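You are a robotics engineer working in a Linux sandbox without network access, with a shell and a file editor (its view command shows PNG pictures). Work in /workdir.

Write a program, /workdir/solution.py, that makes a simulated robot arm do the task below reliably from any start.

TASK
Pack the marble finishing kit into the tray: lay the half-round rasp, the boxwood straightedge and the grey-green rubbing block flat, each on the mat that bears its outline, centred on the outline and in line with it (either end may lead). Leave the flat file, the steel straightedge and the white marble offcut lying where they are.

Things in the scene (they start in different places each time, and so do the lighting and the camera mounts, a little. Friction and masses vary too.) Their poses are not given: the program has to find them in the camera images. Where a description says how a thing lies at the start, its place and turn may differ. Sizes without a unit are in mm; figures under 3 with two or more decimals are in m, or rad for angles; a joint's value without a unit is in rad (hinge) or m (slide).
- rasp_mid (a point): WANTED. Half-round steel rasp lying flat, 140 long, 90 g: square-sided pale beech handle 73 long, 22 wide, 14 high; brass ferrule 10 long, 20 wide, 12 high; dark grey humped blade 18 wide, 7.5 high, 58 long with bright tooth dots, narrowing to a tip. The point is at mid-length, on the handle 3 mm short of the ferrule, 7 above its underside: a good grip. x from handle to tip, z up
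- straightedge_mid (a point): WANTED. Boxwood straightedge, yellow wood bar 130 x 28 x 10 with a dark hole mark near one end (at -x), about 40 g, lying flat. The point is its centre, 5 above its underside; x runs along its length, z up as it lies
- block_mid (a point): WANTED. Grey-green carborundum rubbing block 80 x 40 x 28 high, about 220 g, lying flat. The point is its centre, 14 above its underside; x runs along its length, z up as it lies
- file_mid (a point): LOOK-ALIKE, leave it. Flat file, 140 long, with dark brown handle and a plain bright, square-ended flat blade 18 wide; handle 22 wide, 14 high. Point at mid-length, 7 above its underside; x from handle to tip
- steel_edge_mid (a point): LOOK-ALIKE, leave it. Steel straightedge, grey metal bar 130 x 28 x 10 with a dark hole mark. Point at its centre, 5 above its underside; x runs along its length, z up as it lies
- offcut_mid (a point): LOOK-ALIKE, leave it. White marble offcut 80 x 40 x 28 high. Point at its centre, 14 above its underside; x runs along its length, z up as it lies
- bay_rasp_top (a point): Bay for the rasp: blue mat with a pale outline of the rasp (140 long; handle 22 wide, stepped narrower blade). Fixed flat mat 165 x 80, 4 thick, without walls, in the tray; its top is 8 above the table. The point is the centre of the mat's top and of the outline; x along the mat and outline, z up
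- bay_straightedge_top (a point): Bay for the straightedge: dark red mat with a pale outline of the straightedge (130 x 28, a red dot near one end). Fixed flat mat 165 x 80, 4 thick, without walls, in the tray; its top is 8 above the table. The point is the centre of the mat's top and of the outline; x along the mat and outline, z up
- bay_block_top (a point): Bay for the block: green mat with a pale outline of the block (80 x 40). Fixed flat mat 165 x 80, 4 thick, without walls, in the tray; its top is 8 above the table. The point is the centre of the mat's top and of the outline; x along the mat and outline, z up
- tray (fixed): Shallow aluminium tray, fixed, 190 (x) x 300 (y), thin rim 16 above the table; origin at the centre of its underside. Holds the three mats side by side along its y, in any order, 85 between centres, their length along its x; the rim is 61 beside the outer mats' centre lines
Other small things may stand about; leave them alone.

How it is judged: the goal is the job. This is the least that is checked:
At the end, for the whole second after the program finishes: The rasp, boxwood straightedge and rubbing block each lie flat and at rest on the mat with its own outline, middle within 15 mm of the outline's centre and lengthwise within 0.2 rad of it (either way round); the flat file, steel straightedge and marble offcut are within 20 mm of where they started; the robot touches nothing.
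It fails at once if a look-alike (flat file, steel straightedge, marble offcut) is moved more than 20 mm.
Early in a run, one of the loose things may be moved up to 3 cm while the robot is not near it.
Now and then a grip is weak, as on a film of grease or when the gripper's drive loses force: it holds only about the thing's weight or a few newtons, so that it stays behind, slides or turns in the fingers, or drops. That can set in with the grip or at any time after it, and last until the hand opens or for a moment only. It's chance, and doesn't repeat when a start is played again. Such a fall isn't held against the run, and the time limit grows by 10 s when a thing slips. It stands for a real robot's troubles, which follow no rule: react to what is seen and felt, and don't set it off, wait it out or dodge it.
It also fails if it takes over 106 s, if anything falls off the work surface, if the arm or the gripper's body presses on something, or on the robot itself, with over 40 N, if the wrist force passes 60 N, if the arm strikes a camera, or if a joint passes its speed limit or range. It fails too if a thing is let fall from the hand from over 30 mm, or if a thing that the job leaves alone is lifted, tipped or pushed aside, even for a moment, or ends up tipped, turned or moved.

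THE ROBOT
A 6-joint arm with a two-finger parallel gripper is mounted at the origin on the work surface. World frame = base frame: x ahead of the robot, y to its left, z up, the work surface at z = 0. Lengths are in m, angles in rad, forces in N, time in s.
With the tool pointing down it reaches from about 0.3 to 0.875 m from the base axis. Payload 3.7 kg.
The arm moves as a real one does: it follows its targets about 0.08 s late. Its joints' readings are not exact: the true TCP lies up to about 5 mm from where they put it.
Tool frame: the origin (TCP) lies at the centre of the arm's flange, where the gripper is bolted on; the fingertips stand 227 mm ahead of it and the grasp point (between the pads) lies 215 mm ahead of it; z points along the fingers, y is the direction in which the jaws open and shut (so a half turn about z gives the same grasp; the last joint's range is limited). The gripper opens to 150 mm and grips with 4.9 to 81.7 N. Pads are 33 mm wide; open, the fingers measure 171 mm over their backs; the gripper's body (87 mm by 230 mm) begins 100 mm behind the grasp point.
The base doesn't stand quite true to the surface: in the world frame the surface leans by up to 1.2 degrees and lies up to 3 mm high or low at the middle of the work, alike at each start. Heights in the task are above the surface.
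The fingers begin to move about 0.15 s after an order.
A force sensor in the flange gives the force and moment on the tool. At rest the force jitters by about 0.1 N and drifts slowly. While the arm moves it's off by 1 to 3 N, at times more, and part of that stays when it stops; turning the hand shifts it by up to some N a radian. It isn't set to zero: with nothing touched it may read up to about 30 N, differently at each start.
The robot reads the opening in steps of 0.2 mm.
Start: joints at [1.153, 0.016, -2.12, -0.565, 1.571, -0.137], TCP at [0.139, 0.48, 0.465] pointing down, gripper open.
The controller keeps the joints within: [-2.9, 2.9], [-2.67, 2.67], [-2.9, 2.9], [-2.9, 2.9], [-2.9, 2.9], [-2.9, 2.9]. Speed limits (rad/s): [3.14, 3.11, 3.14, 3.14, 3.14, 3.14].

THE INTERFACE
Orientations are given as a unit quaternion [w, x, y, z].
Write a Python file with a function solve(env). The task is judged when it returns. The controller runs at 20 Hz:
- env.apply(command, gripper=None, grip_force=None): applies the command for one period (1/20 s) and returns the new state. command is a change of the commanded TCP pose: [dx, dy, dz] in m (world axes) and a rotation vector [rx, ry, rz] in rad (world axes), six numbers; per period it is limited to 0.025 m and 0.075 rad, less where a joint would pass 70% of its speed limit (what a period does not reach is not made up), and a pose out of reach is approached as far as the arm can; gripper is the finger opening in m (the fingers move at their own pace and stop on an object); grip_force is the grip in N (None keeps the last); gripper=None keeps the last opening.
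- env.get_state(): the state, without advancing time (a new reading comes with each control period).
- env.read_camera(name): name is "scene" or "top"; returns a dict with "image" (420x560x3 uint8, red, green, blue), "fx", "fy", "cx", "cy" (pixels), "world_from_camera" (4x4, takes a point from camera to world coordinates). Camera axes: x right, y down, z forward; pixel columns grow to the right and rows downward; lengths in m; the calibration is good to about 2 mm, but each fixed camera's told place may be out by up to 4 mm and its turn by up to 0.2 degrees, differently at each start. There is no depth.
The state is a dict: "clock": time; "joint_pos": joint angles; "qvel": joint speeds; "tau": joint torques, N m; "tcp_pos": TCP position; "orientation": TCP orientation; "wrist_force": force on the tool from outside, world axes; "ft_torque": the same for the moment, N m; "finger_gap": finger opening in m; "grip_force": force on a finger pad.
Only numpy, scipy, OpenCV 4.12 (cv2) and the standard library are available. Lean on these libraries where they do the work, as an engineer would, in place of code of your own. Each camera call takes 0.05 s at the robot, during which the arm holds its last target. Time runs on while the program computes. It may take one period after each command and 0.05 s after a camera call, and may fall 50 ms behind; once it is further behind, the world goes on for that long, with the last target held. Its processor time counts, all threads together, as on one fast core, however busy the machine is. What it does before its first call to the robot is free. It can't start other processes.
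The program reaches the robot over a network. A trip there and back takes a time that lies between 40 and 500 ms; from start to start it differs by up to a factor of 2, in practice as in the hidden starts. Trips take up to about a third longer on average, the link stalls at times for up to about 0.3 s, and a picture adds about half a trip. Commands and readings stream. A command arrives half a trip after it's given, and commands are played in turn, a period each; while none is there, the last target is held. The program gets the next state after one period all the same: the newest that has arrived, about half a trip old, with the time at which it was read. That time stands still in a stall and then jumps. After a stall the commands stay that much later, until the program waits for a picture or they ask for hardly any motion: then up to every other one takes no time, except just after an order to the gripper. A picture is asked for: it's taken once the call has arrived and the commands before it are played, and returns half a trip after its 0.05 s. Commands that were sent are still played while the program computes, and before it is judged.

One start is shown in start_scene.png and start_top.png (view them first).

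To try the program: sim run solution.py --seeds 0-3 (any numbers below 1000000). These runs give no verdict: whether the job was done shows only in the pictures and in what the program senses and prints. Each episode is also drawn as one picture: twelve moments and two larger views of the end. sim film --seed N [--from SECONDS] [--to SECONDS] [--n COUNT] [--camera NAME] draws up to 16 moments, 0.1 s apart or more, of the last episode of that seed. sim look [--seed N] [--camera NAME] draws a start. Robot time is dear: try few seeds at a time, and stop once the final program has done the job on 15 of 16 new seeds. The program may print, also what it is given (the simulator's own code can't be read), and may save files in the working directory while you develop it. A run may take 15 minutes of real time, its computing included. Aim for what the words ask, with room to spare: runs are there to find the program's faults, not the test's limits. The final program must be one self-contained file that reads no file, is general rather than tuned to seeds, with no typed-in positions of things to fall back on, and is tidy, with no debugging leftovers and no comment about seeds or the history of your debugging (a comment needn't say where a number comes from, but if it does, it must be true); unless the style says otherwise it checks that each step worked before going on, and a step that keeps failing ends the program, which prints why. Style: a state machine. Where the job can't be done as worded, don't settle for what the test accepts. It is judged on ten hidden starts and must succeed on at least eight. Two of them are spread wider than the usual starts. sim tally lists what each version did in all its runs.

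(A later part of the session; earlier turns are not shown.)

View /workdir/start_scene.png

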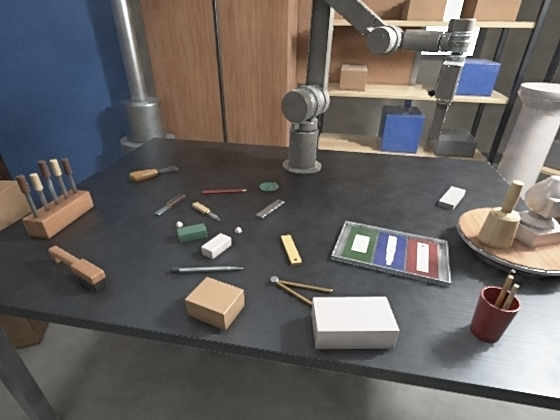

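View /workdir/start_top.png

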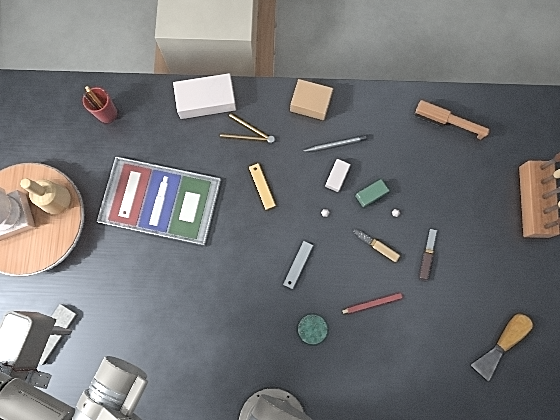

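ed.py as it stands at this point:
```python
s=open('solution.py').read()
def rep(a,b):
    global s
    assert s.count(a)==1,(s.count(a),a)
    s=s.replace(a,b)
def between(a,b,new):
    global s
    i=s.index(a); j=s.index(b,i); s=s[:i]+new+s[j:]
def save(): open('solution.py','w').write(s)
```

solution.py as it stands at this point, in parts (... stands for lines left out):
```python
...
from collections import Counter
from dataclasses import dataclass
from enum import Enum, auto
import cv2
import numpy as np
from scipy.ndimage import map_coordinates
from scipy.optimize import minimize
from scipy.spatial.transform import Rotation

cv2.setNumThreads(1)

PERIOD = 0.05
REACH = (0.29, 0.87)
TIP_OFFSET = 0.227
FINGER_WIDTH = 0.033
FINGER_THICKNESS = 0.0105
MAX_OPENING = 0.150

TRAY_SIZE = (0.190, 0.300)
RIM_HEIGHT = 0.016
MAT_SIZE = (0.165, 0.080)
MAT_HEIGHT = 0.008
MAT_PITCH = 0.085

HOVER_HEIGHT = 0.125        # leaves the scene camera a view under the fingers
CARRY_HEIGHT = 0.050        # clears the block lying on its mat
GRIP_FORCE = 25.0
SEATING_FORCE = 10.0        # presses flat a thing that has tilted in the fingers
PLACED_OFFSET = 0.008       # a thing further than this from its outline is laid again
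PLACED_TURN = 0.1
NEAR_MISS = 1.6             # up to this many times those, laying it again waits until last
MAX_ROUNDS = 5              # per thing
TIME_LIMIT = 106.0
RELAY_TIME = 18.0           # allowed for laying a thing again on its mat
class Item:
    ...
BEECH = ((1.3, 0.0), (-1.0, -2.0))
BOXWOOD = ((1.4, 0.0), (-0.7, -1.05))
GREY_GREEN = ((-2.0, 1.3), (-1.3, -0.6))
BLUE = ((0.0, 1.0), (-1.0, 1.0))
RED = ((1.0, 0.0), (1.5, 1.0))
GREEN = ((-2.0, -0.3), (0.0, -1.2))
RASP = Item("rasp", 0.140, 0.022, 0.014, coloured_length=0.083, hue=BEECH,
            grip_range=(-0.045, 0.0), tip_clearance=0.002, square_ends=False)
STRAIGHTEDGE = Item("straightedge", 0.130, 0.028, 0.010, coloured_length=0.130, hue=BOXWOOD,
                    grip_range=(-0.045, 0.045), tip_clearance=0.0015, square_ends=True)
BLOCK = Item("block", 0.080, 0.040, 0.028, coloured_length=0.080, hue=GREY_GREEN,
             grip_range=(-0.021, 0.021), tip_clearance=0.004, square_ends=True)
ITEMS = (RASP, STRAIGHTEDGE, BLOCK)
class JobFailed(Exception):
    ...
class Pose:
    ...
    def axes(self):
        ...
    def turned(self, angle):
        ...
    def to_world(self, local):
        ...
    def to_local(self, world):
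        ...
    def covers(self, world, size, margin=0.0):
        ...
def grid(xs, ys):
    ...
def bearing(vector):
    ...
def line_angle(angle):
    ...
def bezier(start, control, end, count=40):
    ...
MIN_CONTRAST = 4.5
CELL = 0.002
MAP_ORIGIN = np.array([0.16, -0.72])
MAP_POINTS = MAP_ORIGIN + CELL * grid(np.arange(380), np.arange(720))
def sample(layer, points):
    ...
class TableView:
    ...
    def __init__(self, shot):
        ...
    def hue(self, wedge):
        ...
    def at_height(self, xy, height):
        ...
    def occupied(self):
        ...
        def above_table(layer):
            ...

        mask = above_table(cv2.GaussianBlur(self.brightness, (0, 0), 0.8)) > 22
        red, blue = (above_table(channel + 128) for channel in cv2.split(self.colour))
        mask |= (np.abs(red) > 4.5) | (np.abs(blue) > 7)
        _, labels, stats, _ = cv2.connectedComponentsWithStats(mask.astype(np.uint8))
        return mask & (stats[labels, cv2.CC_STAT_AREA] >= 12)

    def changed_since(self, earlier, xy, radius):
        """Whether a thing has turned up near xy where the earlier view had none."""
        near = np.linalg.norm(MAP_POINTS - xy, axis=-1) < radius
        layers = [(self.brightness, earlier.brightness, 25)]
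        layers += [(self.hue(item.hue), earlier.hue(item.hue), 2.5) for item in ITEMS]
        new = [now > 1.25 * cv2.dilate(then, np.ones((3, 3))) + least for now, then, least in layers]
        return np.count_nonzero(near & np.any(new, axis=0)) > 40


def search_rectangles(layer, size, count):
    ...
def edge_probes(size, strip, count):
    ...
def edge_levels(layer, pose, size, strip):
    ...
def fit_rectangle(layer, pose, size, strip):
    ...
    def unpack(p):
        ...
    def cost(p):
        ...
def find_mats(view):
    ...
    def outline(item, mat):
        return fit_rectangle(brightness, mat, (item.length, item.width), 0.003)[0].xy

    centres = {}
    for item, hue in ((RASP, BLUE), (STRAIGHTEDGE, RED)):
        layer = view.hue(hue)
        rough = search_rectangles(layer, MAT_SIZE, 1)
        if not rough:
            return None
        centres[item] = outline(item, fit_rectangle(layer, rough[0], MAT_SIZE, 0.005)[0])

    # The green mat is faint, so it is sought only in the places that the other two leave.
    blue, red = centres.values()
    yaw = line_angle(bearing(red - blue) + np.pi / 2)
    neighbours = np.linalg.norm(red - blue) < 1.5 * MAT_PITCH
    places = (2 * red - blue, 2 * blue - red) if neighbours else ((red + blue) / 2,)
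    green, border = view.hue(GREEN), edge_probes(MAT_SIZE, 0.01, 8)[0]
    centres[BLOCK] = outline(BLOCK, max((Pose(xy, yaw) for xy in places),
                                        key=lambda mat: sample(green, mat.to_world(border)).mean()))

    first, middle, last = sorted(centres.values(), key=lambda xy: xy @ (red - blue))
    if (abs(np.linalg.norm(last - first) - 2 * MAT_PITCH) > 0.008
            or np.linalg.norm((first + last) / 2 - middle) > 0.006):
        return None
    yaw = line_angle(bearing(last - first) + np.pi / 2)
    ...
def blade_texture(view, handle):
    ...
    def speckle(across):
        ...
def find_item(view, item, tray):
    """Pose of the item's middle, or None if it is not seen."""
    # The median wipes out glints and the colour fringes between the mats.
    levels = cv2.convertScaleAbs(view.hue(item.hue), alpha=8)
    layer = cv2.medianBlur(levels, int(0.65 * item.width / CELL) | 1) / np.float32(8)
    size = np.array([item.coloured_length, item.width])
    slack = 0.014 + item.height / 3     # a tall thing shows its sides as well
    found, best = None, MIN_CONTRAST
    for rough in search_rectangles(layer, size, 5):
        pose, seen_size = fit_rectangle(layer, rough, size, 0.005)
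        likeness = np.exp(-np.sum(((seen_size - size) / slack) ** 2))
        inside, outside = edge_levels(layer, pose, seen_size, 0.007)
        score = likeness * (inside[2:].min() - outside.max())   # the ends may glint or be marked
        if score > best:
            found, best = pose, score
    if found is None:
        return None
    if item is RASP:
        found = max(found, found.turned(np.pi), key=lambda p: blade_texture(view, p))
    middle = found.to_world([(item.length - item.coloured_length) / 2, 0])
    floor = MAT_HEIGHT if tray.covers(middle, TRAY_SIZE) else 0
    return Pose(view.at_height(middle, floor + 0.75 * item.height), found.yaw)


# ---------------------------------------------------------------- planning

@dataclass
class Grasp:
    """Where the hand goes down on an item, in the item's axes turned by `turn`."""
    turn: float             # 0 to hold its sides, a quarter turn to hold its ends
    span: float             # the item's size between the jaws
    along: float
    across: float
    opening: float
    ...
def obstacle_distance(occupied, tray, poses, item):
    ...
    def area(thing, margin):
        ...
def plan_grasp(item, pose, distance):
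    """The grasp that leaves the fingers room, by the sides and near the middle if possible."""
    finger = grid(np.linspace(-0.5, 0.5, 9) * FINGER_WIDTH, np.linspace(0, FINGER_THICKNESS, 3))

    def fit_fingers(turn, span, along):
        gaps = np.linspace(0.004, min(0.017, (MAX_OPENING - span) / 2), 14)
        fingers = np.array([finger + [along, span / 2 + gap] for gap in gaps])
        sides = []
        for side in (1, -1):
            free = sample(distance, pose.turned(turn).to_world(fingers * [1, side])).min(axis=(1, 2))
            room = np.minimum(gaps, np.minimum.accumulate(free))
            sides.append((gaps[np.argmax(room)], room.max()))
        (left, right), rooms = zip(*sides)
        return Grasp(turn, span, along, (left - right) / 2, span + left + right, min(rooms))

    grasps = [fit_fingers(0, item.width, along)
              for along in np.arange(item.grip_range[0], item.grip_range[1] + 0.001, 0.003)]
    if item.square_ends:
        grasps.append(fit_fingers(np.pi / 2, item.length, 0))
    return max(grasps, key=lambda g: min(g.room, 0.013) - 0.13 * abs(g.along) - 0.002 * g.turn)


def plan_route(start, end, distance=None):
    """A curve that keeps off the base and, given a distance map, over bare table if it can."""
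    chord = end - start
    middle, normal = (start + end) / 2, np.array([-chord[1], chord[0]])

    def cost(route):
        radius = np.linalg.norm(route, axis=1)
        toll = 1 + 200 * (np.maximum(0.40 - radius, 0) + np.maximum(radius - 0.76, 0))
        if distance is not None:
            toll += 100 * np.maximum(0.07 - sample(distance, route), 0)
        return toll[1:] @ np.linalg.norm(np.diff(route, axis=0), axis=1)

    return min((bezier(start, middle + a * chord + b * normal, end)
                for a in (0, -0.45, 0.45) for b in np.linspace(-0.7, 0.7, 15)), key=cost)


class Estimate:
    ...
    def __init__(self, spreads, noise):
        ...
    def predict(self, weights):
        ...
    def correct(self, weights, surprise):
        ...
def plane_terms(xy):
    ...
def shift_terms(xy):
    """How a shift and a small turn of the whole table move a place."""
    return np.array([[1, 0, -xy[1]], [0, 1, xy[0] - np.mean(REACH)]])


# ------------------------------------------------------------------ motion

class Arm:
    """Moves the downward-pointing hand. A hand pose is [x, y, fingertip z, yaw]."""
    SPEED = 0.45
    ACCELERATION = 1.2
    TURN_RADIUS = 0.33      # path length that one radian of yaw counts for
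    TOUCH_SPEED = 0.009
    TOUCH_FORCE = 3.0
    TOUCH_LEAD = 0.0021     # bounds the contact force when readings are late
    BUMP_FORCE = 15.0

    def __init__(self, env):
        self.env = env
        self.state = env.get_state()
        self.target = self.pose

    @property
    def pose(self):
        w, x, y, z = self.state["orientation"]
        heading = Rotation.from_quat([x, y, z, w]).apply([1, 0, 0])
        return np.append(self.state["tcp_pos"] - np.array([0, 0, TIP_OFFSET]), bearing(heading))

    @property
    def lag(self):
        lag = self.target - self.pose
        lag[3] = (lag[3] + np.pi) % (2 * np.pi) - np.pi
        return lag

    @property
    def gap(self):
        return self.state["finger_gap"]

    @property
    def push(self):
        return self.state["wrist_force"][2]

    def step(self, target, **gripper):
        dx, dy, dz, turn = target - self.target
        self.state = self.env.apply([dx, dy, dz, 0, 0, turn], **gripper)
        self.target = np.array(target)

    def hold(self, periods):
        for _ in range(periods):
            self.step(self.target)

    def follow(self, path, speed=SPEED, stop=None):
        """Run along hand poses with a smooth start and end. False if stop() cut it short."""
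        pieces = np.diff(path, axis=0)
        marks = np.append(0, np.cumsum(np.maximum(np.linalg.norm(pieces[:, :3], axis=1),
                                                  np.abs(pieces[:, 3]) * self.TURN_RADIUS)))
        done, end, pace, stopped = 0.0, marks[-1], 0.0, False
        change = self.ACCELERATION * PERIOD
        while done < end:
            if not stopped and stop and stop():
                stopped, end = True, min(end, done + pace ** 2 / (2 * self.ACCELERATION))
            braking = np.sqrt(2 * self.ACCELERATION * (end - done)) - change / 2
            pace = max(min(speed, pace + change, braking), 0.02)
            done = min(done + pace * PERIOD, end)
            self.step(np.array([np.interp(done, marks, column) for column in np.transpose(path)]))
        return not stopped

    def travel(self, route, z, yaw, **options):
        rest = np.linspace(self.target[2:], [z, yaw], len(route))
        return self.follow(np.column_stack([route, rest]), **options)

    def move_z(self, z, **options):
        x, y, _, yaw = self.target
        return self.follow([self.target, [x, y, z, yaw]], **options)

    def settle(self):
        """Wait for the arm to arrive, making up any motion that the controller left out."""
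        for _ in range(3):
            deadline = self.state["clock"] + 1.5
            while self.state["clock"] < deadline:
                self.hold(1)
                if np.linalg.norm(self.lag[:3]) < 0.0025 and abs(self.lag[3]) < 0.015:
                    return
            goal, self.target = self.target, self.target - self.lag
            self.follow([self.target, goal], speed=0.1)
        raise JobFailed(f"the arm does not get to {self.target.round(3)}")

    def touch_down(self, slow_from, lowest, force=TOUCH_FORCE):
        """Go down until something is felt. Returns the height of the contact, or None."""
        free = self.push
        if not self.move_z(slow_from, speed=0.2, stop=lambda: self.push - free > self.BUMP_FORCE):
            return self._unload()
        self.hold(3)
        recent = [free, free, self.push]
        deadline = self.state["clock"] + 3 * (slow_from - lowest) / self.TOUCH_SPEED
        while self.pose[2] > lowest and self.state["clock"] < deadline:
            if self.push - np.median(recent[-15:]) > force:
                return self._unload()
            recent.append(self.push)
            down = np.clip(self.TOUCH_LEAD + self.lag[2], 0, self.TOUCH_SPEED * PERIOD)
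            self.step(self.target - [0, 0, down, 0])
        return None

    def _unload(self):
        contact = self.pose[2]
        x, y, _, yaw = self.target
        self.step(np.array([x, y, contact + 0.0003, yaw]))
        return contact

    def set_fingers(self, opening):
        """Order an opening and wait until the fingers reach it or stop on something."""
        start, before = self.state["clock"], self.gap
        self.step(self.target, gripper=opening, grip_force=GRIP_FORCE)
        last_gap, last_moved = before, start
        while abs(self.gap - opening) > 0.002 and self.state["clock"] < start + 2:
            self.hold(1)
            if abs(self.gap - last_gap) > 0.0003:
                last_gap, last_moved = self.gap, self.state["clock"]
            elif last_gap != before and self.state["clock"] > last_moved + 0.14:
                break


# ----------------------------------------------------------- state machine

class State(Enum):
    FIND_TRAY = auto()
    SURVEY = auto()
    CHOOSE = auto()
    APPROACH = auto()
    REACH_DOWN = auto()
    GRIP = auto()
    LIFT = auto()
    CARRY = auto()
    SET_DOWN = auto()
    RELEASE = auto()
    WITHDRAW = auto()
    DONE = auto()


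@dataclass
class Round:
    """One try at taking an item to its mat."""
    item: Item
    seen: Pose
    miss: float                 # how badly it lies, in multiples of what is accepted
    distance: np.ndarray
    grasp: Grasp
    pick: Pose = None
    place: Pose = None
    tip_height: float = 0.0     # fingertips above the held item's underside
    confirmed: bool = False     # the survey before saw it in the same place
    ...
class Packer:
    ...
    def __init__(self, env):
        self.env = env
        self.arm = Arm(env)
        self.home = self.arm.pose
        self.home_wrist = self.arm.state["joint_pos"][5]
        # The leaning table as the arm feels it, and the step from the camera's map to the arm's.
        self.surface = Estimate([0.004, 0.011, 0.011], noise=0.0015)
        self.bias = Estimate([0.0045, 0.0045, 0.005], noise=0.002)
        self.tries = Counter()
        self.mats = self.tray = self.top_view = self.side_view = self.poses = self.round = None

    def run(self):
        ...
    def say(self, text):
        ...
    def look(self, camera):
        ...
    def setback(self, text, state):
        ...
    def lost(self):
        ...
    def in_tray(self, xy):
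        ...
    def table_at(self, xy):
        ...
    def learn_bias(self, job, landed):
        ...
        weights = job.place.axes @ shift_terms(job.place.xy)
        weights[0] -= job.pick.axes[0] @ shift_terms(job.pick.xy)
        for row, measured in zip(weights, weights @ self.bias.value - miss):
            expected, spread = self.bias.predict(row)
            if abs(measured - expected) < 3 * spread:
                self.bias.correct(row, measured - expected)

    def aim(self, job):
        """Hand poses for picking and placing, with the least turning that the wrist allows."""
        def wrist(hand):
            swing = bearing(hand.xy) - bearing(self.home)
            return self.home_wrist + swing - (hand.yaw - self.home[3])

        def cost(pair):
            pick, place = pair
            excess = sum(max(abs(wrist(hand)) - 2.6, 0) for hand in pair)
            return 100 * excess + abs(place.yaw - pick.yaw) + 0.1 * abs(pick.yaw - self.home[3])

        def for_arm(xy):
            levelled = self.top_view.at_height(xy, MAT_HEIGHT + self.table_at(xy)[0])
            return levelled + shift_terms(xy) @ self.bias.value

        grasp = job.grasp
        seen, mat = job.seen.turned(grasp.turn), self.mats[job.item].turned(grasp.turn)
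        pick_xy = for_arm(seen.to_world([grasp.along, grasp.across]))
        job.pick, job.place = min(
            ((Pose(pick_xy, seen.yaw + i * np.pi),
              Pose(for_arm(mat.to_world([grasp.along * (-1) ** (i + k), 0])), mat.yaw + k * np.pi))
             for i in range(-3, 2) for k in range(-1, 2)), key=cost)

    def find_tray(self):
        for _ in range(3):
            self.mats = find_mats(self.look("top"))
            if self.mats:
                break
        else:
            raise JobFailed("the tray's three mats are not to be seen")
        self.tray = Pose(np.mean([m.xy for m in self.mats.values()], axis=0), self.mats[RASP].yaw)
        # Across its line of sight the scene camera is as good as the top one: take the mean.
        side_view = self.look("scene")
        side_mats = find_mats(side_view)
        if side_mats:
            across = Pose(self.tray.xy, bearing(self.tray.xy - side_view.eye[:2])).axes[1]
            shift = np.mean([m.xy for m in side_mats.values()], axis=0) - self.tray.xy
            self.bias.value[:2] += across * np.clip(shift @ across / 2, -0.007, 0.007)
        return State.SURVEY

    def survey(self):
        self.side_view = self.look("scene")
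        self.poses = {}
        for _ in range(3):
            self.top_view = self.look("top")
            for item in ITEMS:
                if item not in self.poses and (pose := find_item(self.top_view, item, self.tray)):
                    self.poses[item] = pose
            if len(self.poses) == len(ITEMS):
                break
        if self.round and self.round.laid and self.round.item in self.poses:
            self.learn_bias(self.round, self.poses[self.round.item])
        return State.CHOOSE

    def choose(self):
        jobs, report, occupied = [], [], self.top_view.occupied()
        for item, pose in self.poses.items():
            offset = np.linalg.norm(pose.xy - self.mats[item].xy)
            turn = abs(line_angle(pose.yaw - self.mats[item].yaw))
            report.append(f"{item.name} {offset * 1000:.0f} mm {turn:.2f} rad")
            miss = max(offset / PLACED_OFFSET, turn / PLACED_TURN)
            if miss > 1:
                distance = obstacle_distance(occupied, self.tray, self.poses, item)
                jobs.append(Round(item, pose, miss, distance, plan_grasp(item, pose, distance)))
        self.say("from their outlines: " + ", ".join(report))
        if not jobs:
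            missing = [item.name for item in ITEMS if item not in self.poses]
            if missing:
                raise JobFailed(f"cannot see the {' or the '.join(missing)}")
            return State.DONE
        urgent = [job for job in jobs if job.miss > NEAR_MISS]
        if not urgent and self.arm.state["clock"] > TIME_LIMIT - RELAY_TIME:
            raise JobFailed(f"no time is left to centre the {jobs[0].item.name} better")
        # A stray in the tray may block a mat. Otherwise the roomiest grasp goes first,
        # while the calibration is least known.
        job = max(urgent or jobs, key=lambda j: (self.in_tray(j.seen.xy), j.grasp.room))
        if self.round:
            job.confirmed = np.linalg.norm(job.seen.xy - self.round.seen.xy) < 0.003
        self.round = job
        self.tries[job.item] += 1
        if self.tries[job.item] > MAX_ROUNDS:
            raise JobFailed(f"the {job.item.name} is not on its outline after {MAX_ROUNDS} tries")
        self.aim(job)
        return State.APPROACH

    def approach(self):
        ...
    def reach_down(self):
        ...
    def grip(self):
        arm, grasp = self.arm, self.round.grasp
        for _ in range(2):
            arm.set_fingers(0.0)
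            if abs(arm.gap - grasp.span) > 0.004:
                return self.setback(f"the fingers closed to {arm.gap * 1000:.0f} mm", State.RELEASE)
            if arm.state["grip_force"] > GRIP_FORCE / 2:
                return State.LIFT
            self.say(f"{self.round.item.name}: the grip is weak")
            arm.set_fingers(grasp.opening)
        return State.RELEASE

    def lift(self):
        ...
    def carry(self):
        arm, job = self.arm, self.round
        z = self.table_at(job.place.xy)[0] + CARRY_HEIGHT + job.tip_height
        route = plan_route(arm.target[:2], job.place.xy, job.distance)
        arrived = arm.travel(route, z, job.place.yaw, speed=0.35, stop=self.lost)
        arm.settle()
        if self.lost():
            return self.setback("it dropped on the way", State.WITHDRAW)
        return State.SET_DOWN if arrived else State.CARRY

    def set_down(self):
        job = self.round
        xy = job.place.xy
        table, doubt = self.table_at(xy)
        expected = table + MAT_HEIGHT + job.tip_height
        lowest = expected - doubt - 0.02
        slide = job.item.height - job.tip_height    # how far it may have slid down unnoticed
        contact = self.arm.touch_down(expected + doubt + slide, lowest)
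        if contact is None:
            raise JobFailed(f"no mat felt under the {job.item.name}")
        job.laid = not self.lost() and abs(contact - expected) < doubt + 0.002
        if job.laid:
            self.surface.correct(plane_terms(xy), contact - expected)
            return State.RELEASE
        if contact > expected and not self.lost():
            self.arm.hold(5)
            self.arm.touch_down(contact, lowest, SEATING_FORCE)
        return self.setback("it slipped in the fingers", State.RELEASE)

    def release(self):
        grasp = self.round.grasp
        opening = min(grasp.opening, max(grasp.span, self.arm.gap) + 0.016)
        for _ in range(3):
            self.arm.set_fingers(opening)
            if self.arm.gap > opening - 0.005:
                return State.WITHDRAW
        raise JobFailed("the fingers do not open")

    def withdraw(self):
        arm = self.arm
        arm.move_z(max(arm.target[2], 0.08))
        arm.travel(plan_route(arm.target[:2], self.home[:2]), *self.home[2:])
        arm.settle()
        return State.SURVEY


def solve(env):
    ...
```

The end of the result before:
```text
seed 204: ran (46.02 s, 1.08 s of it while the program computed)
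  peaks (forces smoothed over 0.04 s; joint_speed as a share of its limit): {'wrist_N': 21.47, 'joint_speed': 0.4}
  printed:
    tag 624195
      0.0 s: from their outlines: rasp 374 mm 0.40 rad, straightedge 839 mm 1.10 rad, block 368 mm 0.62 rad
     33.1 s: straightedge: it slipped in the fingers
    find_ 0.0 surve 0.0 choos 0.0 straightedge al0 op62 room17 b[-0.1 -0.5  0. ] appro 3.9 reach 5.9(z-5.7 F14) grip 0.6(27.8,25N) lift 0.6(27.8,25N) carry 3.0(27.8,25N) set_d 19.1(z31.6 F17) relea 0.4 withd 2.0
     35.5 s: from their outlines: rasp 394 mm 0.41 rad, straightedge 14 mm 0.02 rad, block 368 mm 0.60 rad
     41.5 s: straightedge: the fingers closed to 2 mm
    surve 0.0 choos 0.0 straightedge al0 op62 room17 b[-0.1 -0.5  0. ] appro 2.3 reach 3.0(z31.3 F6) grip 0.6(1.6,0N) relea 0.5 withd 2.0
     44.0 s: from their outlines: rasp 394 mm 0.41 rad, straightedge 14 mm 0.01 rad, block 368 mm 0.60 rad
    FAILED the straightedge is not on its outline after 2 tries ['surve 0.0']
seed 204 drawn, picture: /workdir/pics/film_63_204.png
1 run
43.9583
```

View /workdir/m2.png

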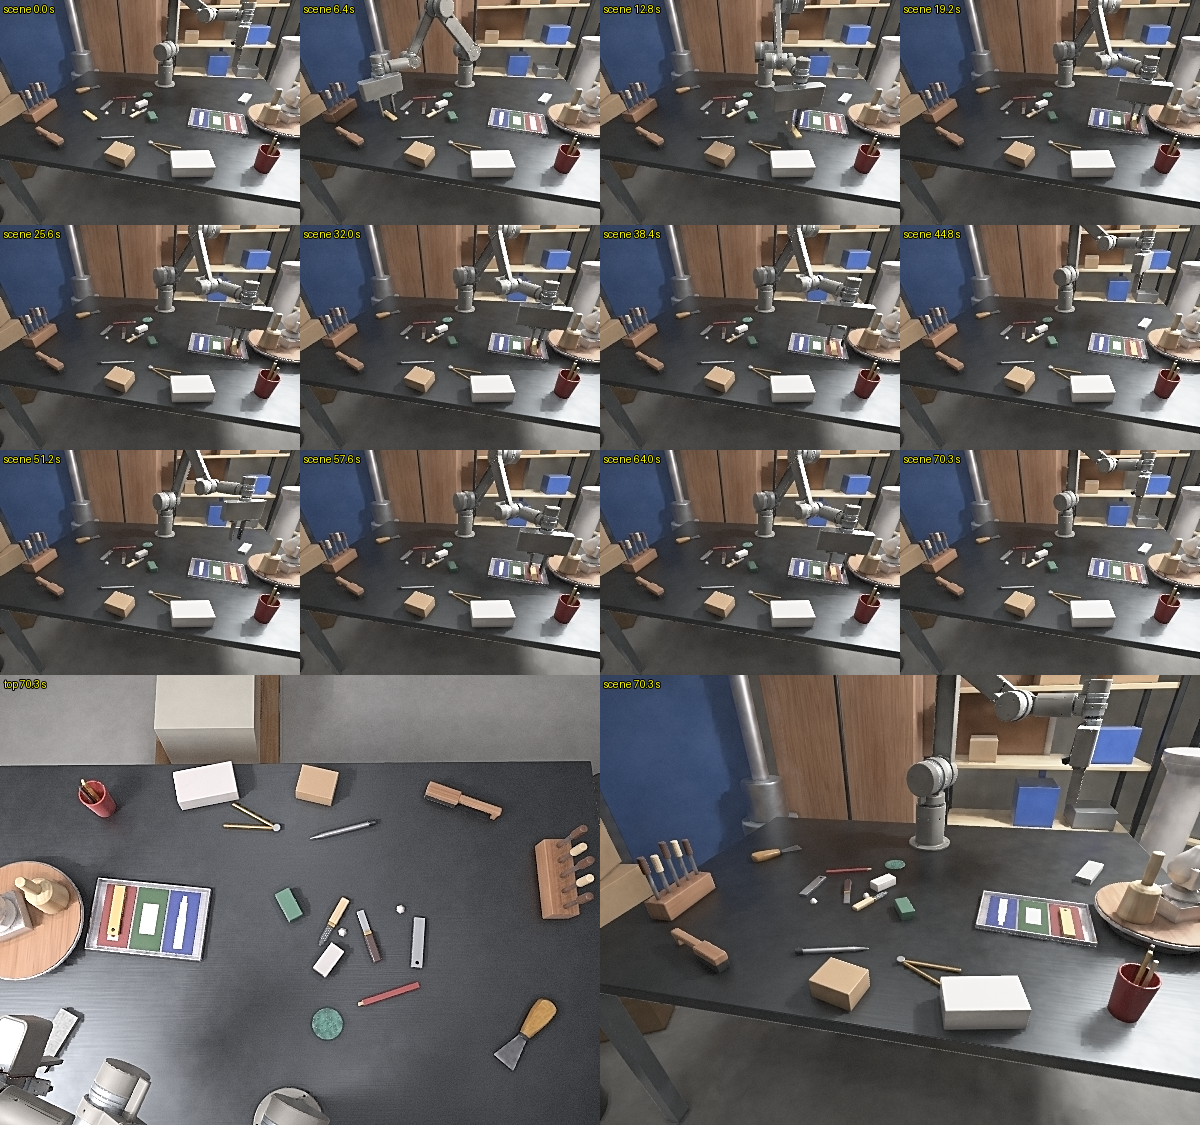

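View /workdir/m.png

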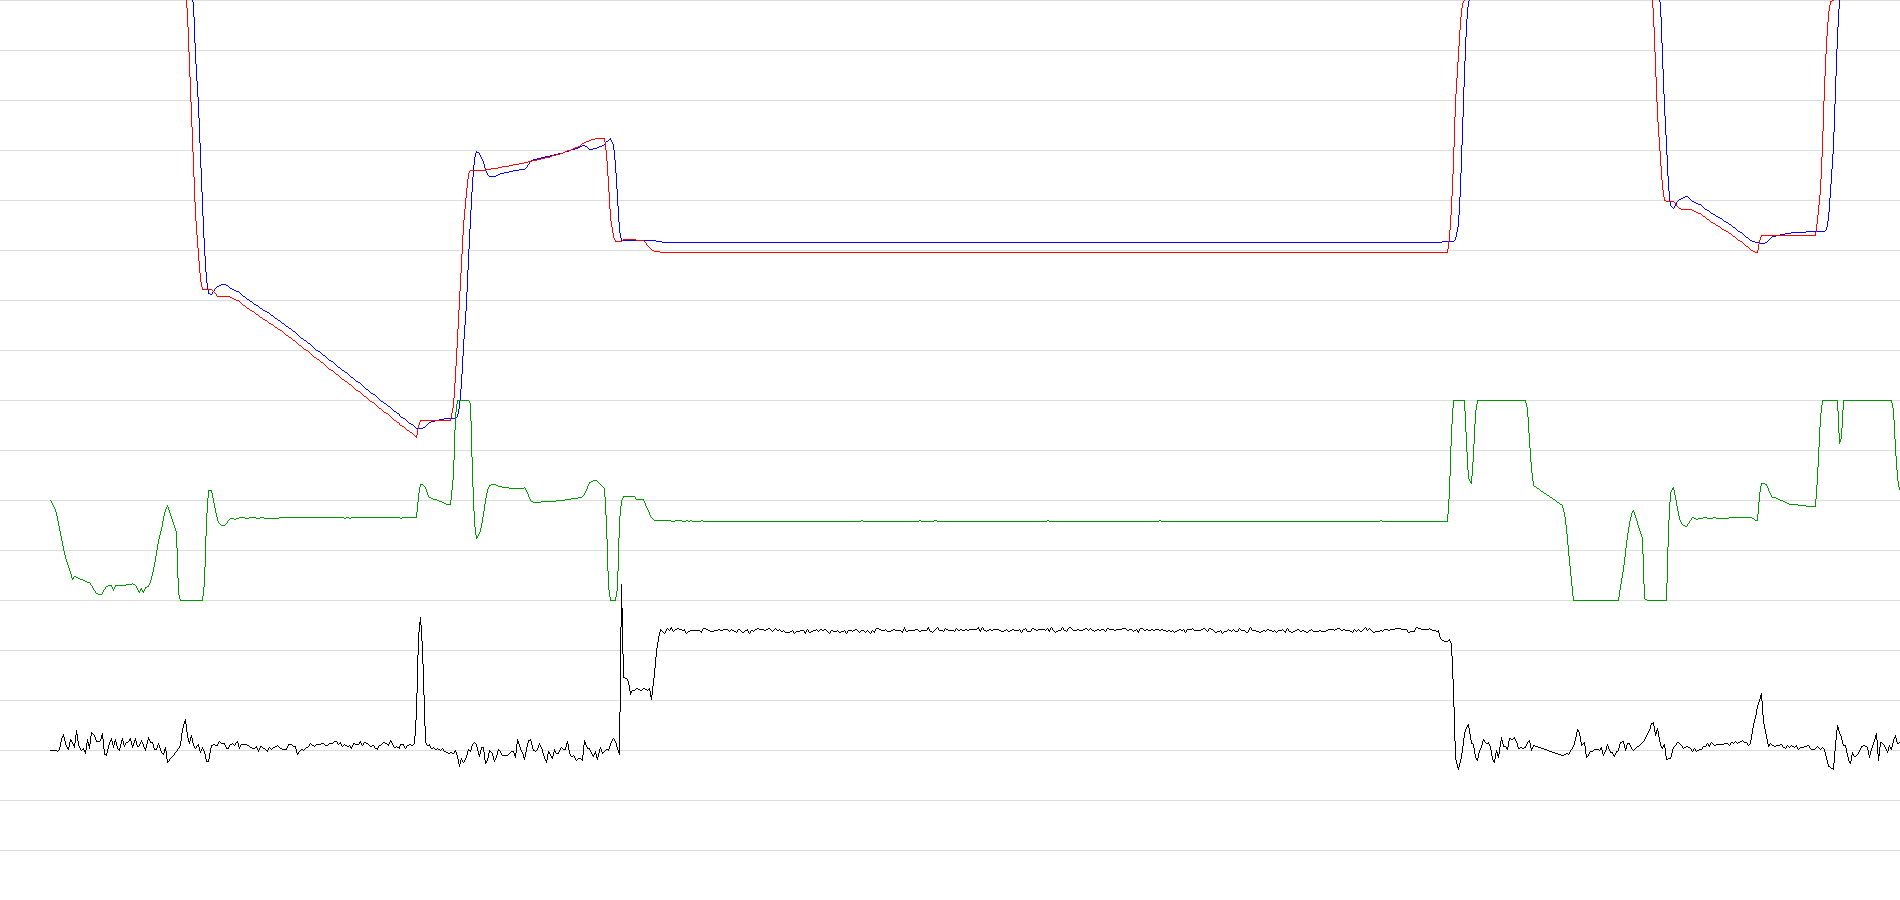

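```bash
cd /workdir; cat > g.py <<'E'
import pickle,glob
from solution import *
def ortho(c,z,x0=.35,x1=.8,y0=.38,y1=.8,res=.001):
    X,Y=np.meshgrid(np.arange(x0,x1,res),np.arange(y0,y1,res),indexing='ij')
    P=np.stack([X,Y,np.full_like(X,z),np.ones_like(X)],-1)@np.linalg.inv(c['world_from_camera']).T
    return cv2.remap(c['image'][...,::-1].copy(),(c['fx']*P[...,0]/P[...,2]+c['cx']).astype('f'),(c['fy']*P[...,1]/P[...,2]+c['cy']).astype('f'),cv2.INTER_CUBIC)
log,pics=pickle.load(open('data/r_624195.pkl','rb'))
L=[l[2] for l in log if l[0]=='set_down']; a,b=L[0],L[100]
F=b['wrist_force']-a['wrist_force'];M=b['ft_torque']-a['ft_torque']; print(F,M,b['tcp_pos'])
w,x,y,z=b['orientation']; P=Pose(b['tcp_pos'][:2],2*np.arctan2(y,x)); print(P)
q=(P.to_world(np.array([[1,1],[1,-1],[-1,-1],[-1,1]])*[.0435,.115])-[.35,.38])*1000
rows=[]
for n in('top','scene'):
    c=[p[3] for p in pics if p[1]==n][0]; r=[]
    for z in(.008,.06,.143,.22):
        im=ortho(c,z); cv2.polylines(im,[np.int32(q[:,::-1])],True,(0,0,255)); r.append(im)
    rows.append(np.hstack(r))
cv2.imwrite('m.png',np.vstack(rows))
for f in sorted(glob.glob('data/p_*')):
    m=find_mats(TableView(pickle.load(open(f,'rb'))['top'])); i=max(m,key=lambda i:m[i].xy[1]); print(i.name,m[i].xy.round(3),round(m[i].yaw,2),end='; ')
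E
python3 g.py
```

View /workdir/m.png

```text
[ -6.91422484 -12.46156784  11.89745609] [-0.27476881  0.55565296  0.40693917] [0.52127654 0.44569315 0.25856661]
Pose(xy=array([0.52127654, 0.44569315]), yaw=np.float64(-0.11213368657882418))
straightedge [0.505 0.452] 0.17; straightedge [0.433 0.305] -0.17; rasp [0.388 0.355] 0.03; block [0.589 0.419] -0.2; block [0.527 0.414] -0.09; straightedge [0.544 0.415] -0.17; straightedge [0.554 0.247] -0.05; rasp [0.481 0.321] -0.11; straightedge [0.462 0.297] 0.11; straightedge [0.518 0.3  ] -0.14; rasp [0.513 0.221] -0.19; block [0.507 0.37 ] 0.1; straightedge [0.579 0.432] 0.14; block [0.628 0.342] -0.1; straightedge [0.452 0.276] -0.13; block [0.64  0.229] -0.19; straightedge [0.424 0.394] -0.06; rasp [0.633 0.294] -0.06; rasp [0.475 0.38 ] -0.17; straightedge [0.558 0.409] -0.17;
```

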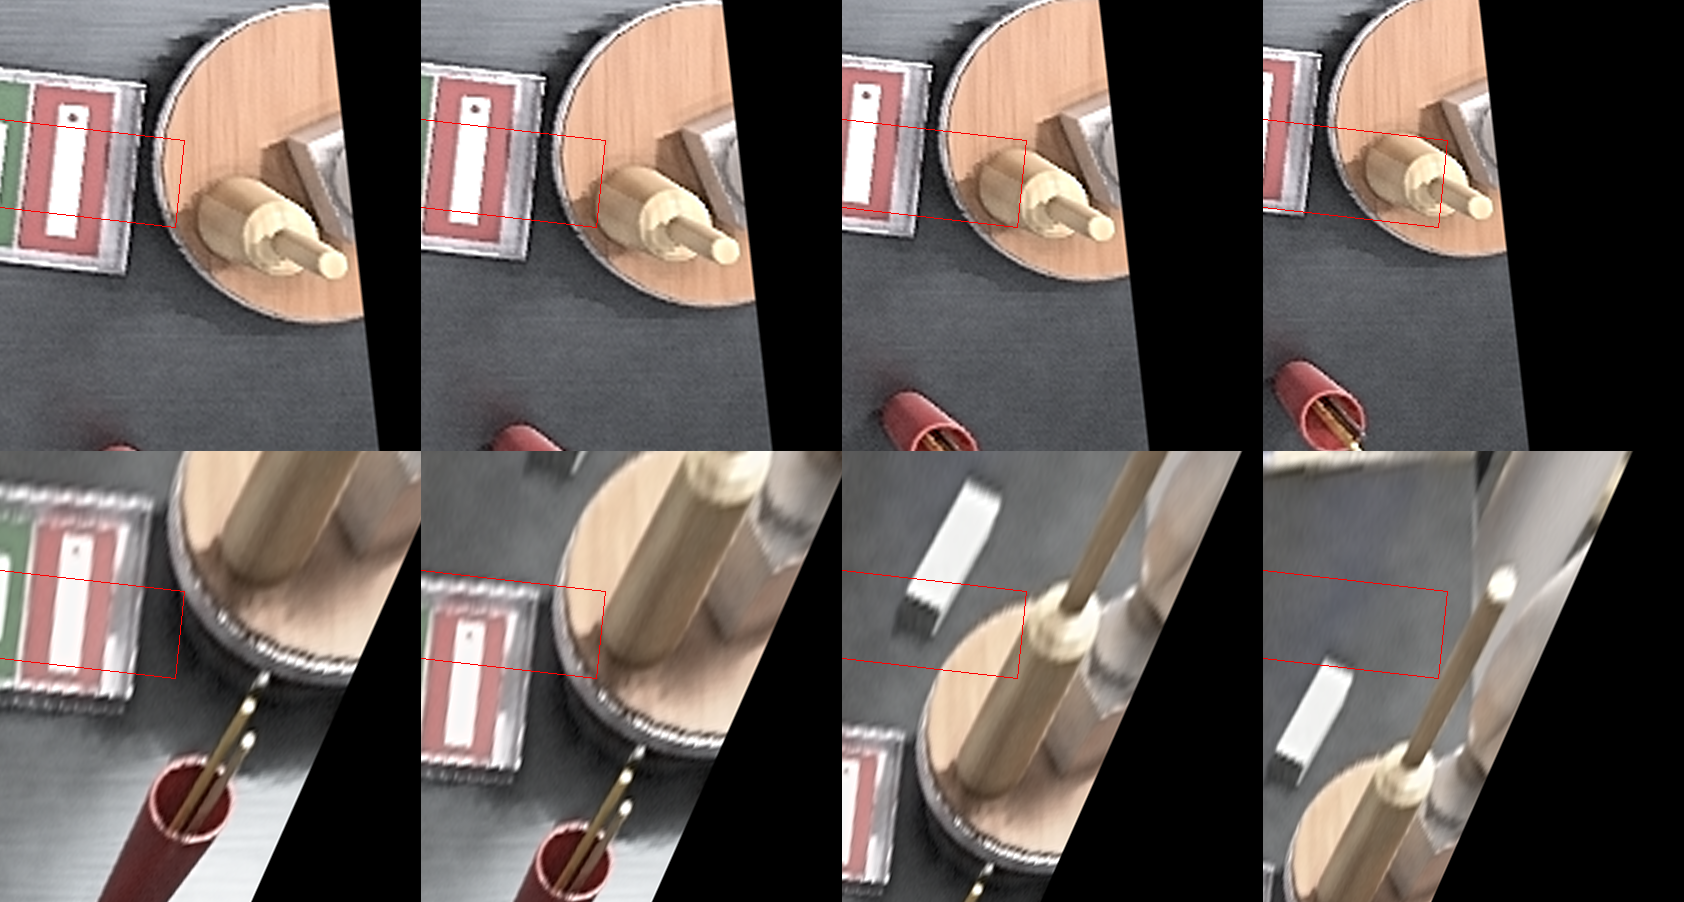

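```bash
cd /workdir; cat > e12.py <<'E'
from ed import *
rep("MAX_OPENING = 0.150\n","MAX_OPENING = 0.150\nBODY_SIZE = (0.087, 0.230)\n")
rep("GRIP_FORCE = 25.0\n","LEAN = 0.21                 # roll that lifts the gripper's body away from a bulky neighbour\nRELEASE_GAP = 0.008         # between each finger and the thing let go\nGRIP_FORCE = 25.0\n")
rep("    def changed_since",'''    def bulky(self):
        """Cells of wooden things much broader than the kit, which may stand tall."""
        disc = cv2.getStructuringElement(cv2.MORPH_ELLIPSE, (int(0.05 / CELL) | 1,) * 2)
        return cv2.morphologyEx((self.hue(BEECH) > 3).astype(np.uint8), cv2.MORPH_OPEN, disc) > 0

    def changed_since''')
rep("    across: float\n","")
between("        sides = []\n","\n    grasps = [",'''        both = pose.turned(turn).to_world([fingers, fingers * [1, -1]])
        room = np.minimum(gaps, np.minimum.accumulate(sample(distance, both).min(axis=(0, 2, 3))))
        return Grasp(turn, span, along, span + 2 * gaps[np.argmax(room)], room.max())
''')
rep("[grasp.along, grasp.across]","[grasp.along, 0]")
rep("def plan_route",'''def plan_lean(hand, bulky_points):
    """The roll away from a bulky thing that the gripper's body would overhang, or 0."""
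    under = bulky_points[hand.covers(bulky_points, BODY_SIZE, margin=0.015)]
    return LEAN * np.sign(hand.to_local(under)[:, 1].mean()) if len(under) else 0.0


def plan_route''')
# arm
rep("[x, y, fingertip z, yaw].","the fingertips' [x, y, z, yaw, roll].")
rep("class Arm:",'''def hand_turn(yaw, roll):
    """The hand's orientation. A positive roll leans it to the right of its heading."""
    return Rotation.from_euler("ZX", [yaw, np.pi + roll])


class Arm:''')
between("        heading = Rotation","\n    @property\n    def lag",'''        yaw, _, roll = (Rotation.from_quat([x, y, z, w]) * hand_turn(0, 0).inv()).as_euler("ZYX")
        return np.append(self.state["tcp_pos"] + hand_turn(yaw, roll).apply(TIPS), [yaw, roll])
''')
rep("TIP_OFFSET = 0.227\n","TIPS = (0, 0, 0.227)\n")
between("        dx, dy, dz, turn","        self.target = np.array(target)",'''        old, new = hand_turn(*self.target[3:]), hand_turn(*target[3:])
        shift = target[:3] - new.apply(TIPS) - (self.target[:3] - old.apply(TIPS))
        self.state = self.env.apply([*shift, *(new * old.inv()).as_rotvec()], **gripper)
''')
between("        pieces = np.diff","        done, end, pace",'''        pieces = np.abs(np.diff(path, axis=0))
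        lengths = np.maximum(np.linalg.norm(pieces[:, :3], axis=1), pieces[:, 3] * self.TURN_RADIUS)
        marks = np.append(0, np.cumsum(lengths + pieces[:, 4] * self.TURN_RADIUS))
''')
rep("one radian of yaw","one radian of turn")
rep("def travel(self, route, z, yaw, **options):\n        rest = np.linspace(self.target[2:], [z, yaw]","def travel(self, route, z, yaw, roll=0.0, **options):\n        rest = np.linspace(self.target[2:], [z, yaw, roll]")
rep("""        x, y, _, yaw = self.target
        return self.follow([self.target, [x, y, z, yaw]], **options)
""","""        return self.follow([self.target, self._at_z(z)], **options)

    def _at_z(self, z):
        return np.array([*self.target[:2], z, *self.target[3:]])
""")
rep("< 0.0025 and abs(self.lag[3]) < 0.015","< 0.003 and np.abs(self.lag[3:]).max() < 0.015")
between("        deadline = self.state[\"clock\"] + 3 *","        return None\n\n    def _unload",'''        reached, since = slow_from, self.state["clock"]
        while reached > lowest:
            if self.pose[2] < reached - 0.0005:
                reached, since = self.pose[2], self.state["clock"]
            blocked = self.state["clock"] > since + 1.5
            if blocked or self.push - np.median(recent[-15:]) > force:
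                return self._unload()
            recent.append(self.push)
            down = np.clip(self.TOUCH_LEAD + self.lag[2], 0, self.TOUCH_SPEED * PERIOD)
            self.step(self._at_z(self.target[2] - down))
''')
rep("""        x, y, _, yaw = self.target
        self.step(np.array([x, y, contact + 0.0003, yaw]))""","        self.step(self._at_z(contact + 0.0003))")
# packer
rep("    place: Pose = None\n","    place: Pose = None\n    lean: float = 0.0           # the hand's roll when laying it\n")
rep("self.mats = self.tray = self.top_view = self.side_view = self.poses = self.round = None","self.mats = self.tray = self.bulky_points = None\n        self.top_view = self.side_view = self.poses = self.round = None")
rep("for k in range(-1, 2)), key=cost)\n","""for k in range(-1, 2)), key=cost)
        if not grasp.turn:
            job.lean = plan_lean(job.place, self.bulky_points)
""")
rep("    def aim(self, job):",'''    def priority(self, job):
        """A stray in the tray goes first; cramped places wait for a better calibration."""
        body = grid(np.linspace(-0.5, 0.5, 15) * job.item.length, np.array([-0.5, 0.5]) * job.item.width)
        room = min(job.grasp.room, sample(job.distance, job.seen.to_world(body)).min())
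        return self.in_tray(job.seen.xy), not plan_lean(self.mats[job.item], self.bulky_points), room

    def aim(self, job):'''.replace("grid(np.linspace(-0.5, 0.5, 15) * job.item.length, np.array([-0.5, 0.5]) * job.item.width)","grid(np.linspace(-0.5, 0.5, 15), [-0.5, 0.5]) * [job.item.length, job.item.width]"))
between("        # A stray in the tray may","        if self.round:\n","        job = max(urgent or jobs, key=self.priority)\n")
rep('''            self.mats = find_mats(self.look("top"))
''','''            view = self.look("top")
            self.mats = find_mats(view)
''')
rep("        # Across its line","        self.bulky_points = MAP_POINTS[view.bulky() & ~self.tray.covers(MAP_POINTS, TRAY_SIZE)]\n        # Across its line")
rep("z, job.place.yaw, speed","z, job.place.yaw, job.lean, speed")
rep("        expected = table + MAT_HEIGHT + job.tip_height\n","        expected = table + MAT_HEIGHT + job.tip_height + abs(job.lean) * job.grasp.span / 2\n")
rep("""        grasp = self.round.grasp
        opening = min(grasp.opening, max(grasp.span, self.arm.gap) + 0.016)
        for _ in range(3):
            self.arm.set_fingers(opening)
            if self.arm.gap""","""        arm, grasp = self.arm, self.round.grasp
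        opening = min(grasp.opening, max(grasp.span, arm.gap) + 2 * RELEASE_GAP)
        # The lower finger of a leaning hand opens downhill and needs room to do so.
        arm.move_z(arm.target[2] + abs(arm.target[4]) * RELEASE_GAP)
        for _ in range(3):
            arm.set_fingers(opening)
            if arm.gap""")
rep("""        self.aim(job)
""","""        self.aim(job)
        if job.lean and not urgent:
            raise JobFailed(f"the hand has no room to pick up the {job.item.name} and centre it better")
""".replace("the hand has no room to pick up the {job.item.name} and centre it better","the hand has no room to centre the {job.item.name} better"))
rep("*self.home[2:])","*self.home[2:4])")
save()
E
python3 e12.py; cat > b.py <<'E'
import pickle,glob
from solution import *
T=[]
for f in sorted(glob.glob('data/p_*')):
    d=pickle.load(open(f,'rb'))['top']; v=TableView(d); m=find_mats(v); tray=Pose(np.mean([p.xy for p in m.values()],0),m[RASP].yaw)
    b=v.bulky()&~tray.covers(MAP_POINTS,TRAY_SIZE); print([(round(float(m[i].xy[1]),3),float(plan_lean(m[i],MAP_POINTS[b]))) for i in ITEMS])
    im=cv2.cvtColor(v.brightness.clip(0,255).astype('uint8'),8); im[b,2]=255; im[b,0]=0; T.append(im[::2,::2])
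for f in sorted(glob.glob('looks/*'))[:30]:
    v=TableView({**d,'image':cv2.imread(f)[...,::-1]}); b=v.bulky(); im=cv2.cvtColor(v.brightness.clip(0,255).astype('uint8'),8); im[b,2]=255; im[b,0]=0; T.append(im[::2,::2])
cv2.imwrite('m.png',np.vstack([np.hstack(T[i*5:i*5+5]) for i in range(10)]))
E
python3 b.py
```

View /workdir/m.png

```text
[(0.282, 0.0), (0.452, 0.21), (0.367, 0.0)]
[(0.22, 0.0), (0.305, 0.0), (0.136, 0.0)]
[(0.355, 0.0), (0.269, 0.0), (0.183, 0.0)]
[(0.335, 0.0), (0.251, 0.0), (0.419, 0.21)]
[(0.329, 0.0), (0.244, 0.0), (0.414, 0.21)]
[(0.247, 0.0), (0.415, 0.21), (0.331, 0.0)]
[(0.162, 0.0), (0.247, 0.0), (0.076, 0.0)]
[(0.321, 0.0), (0.236, 0.0), (0.151, 0.0)]
[(0.212, 0.0), (0.297, 0.0), (0.127, 0.0)]
[(0.216, 0.0), (0.3, 0.0), (0.131, 0.0)]
[(0.221, 0.0), (0.054, 0.0), (0.137, 0.0)]
[(0.2, 0.0), (0.285, 0.0), (0.37, 0.0)]
[(0.346, 0.0), (0.432, 0.21), (0.262, 0.0)]
[(0.171, 0.0), (0.256, 0.0), (0.342, 0.0)]
[(0.106, 0.0), (0.276, 0.0), (0.191, 0.0)]
[(0.145, 0.0), (0.061, 0.0), (0.229, 0.0)]
[(0.224, 0.0), (0.394, 0.0), (0.309, 0.0)]
[(0.294, 0.0), (0.124, 0.0), (0.209, 0.0)]
[(0.38, 0.0), (0.211, 0.0), (0.295, 0.0)]
[(0.24, 0.0), (0.409, 0.21), (0.325, 0.0)]
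```

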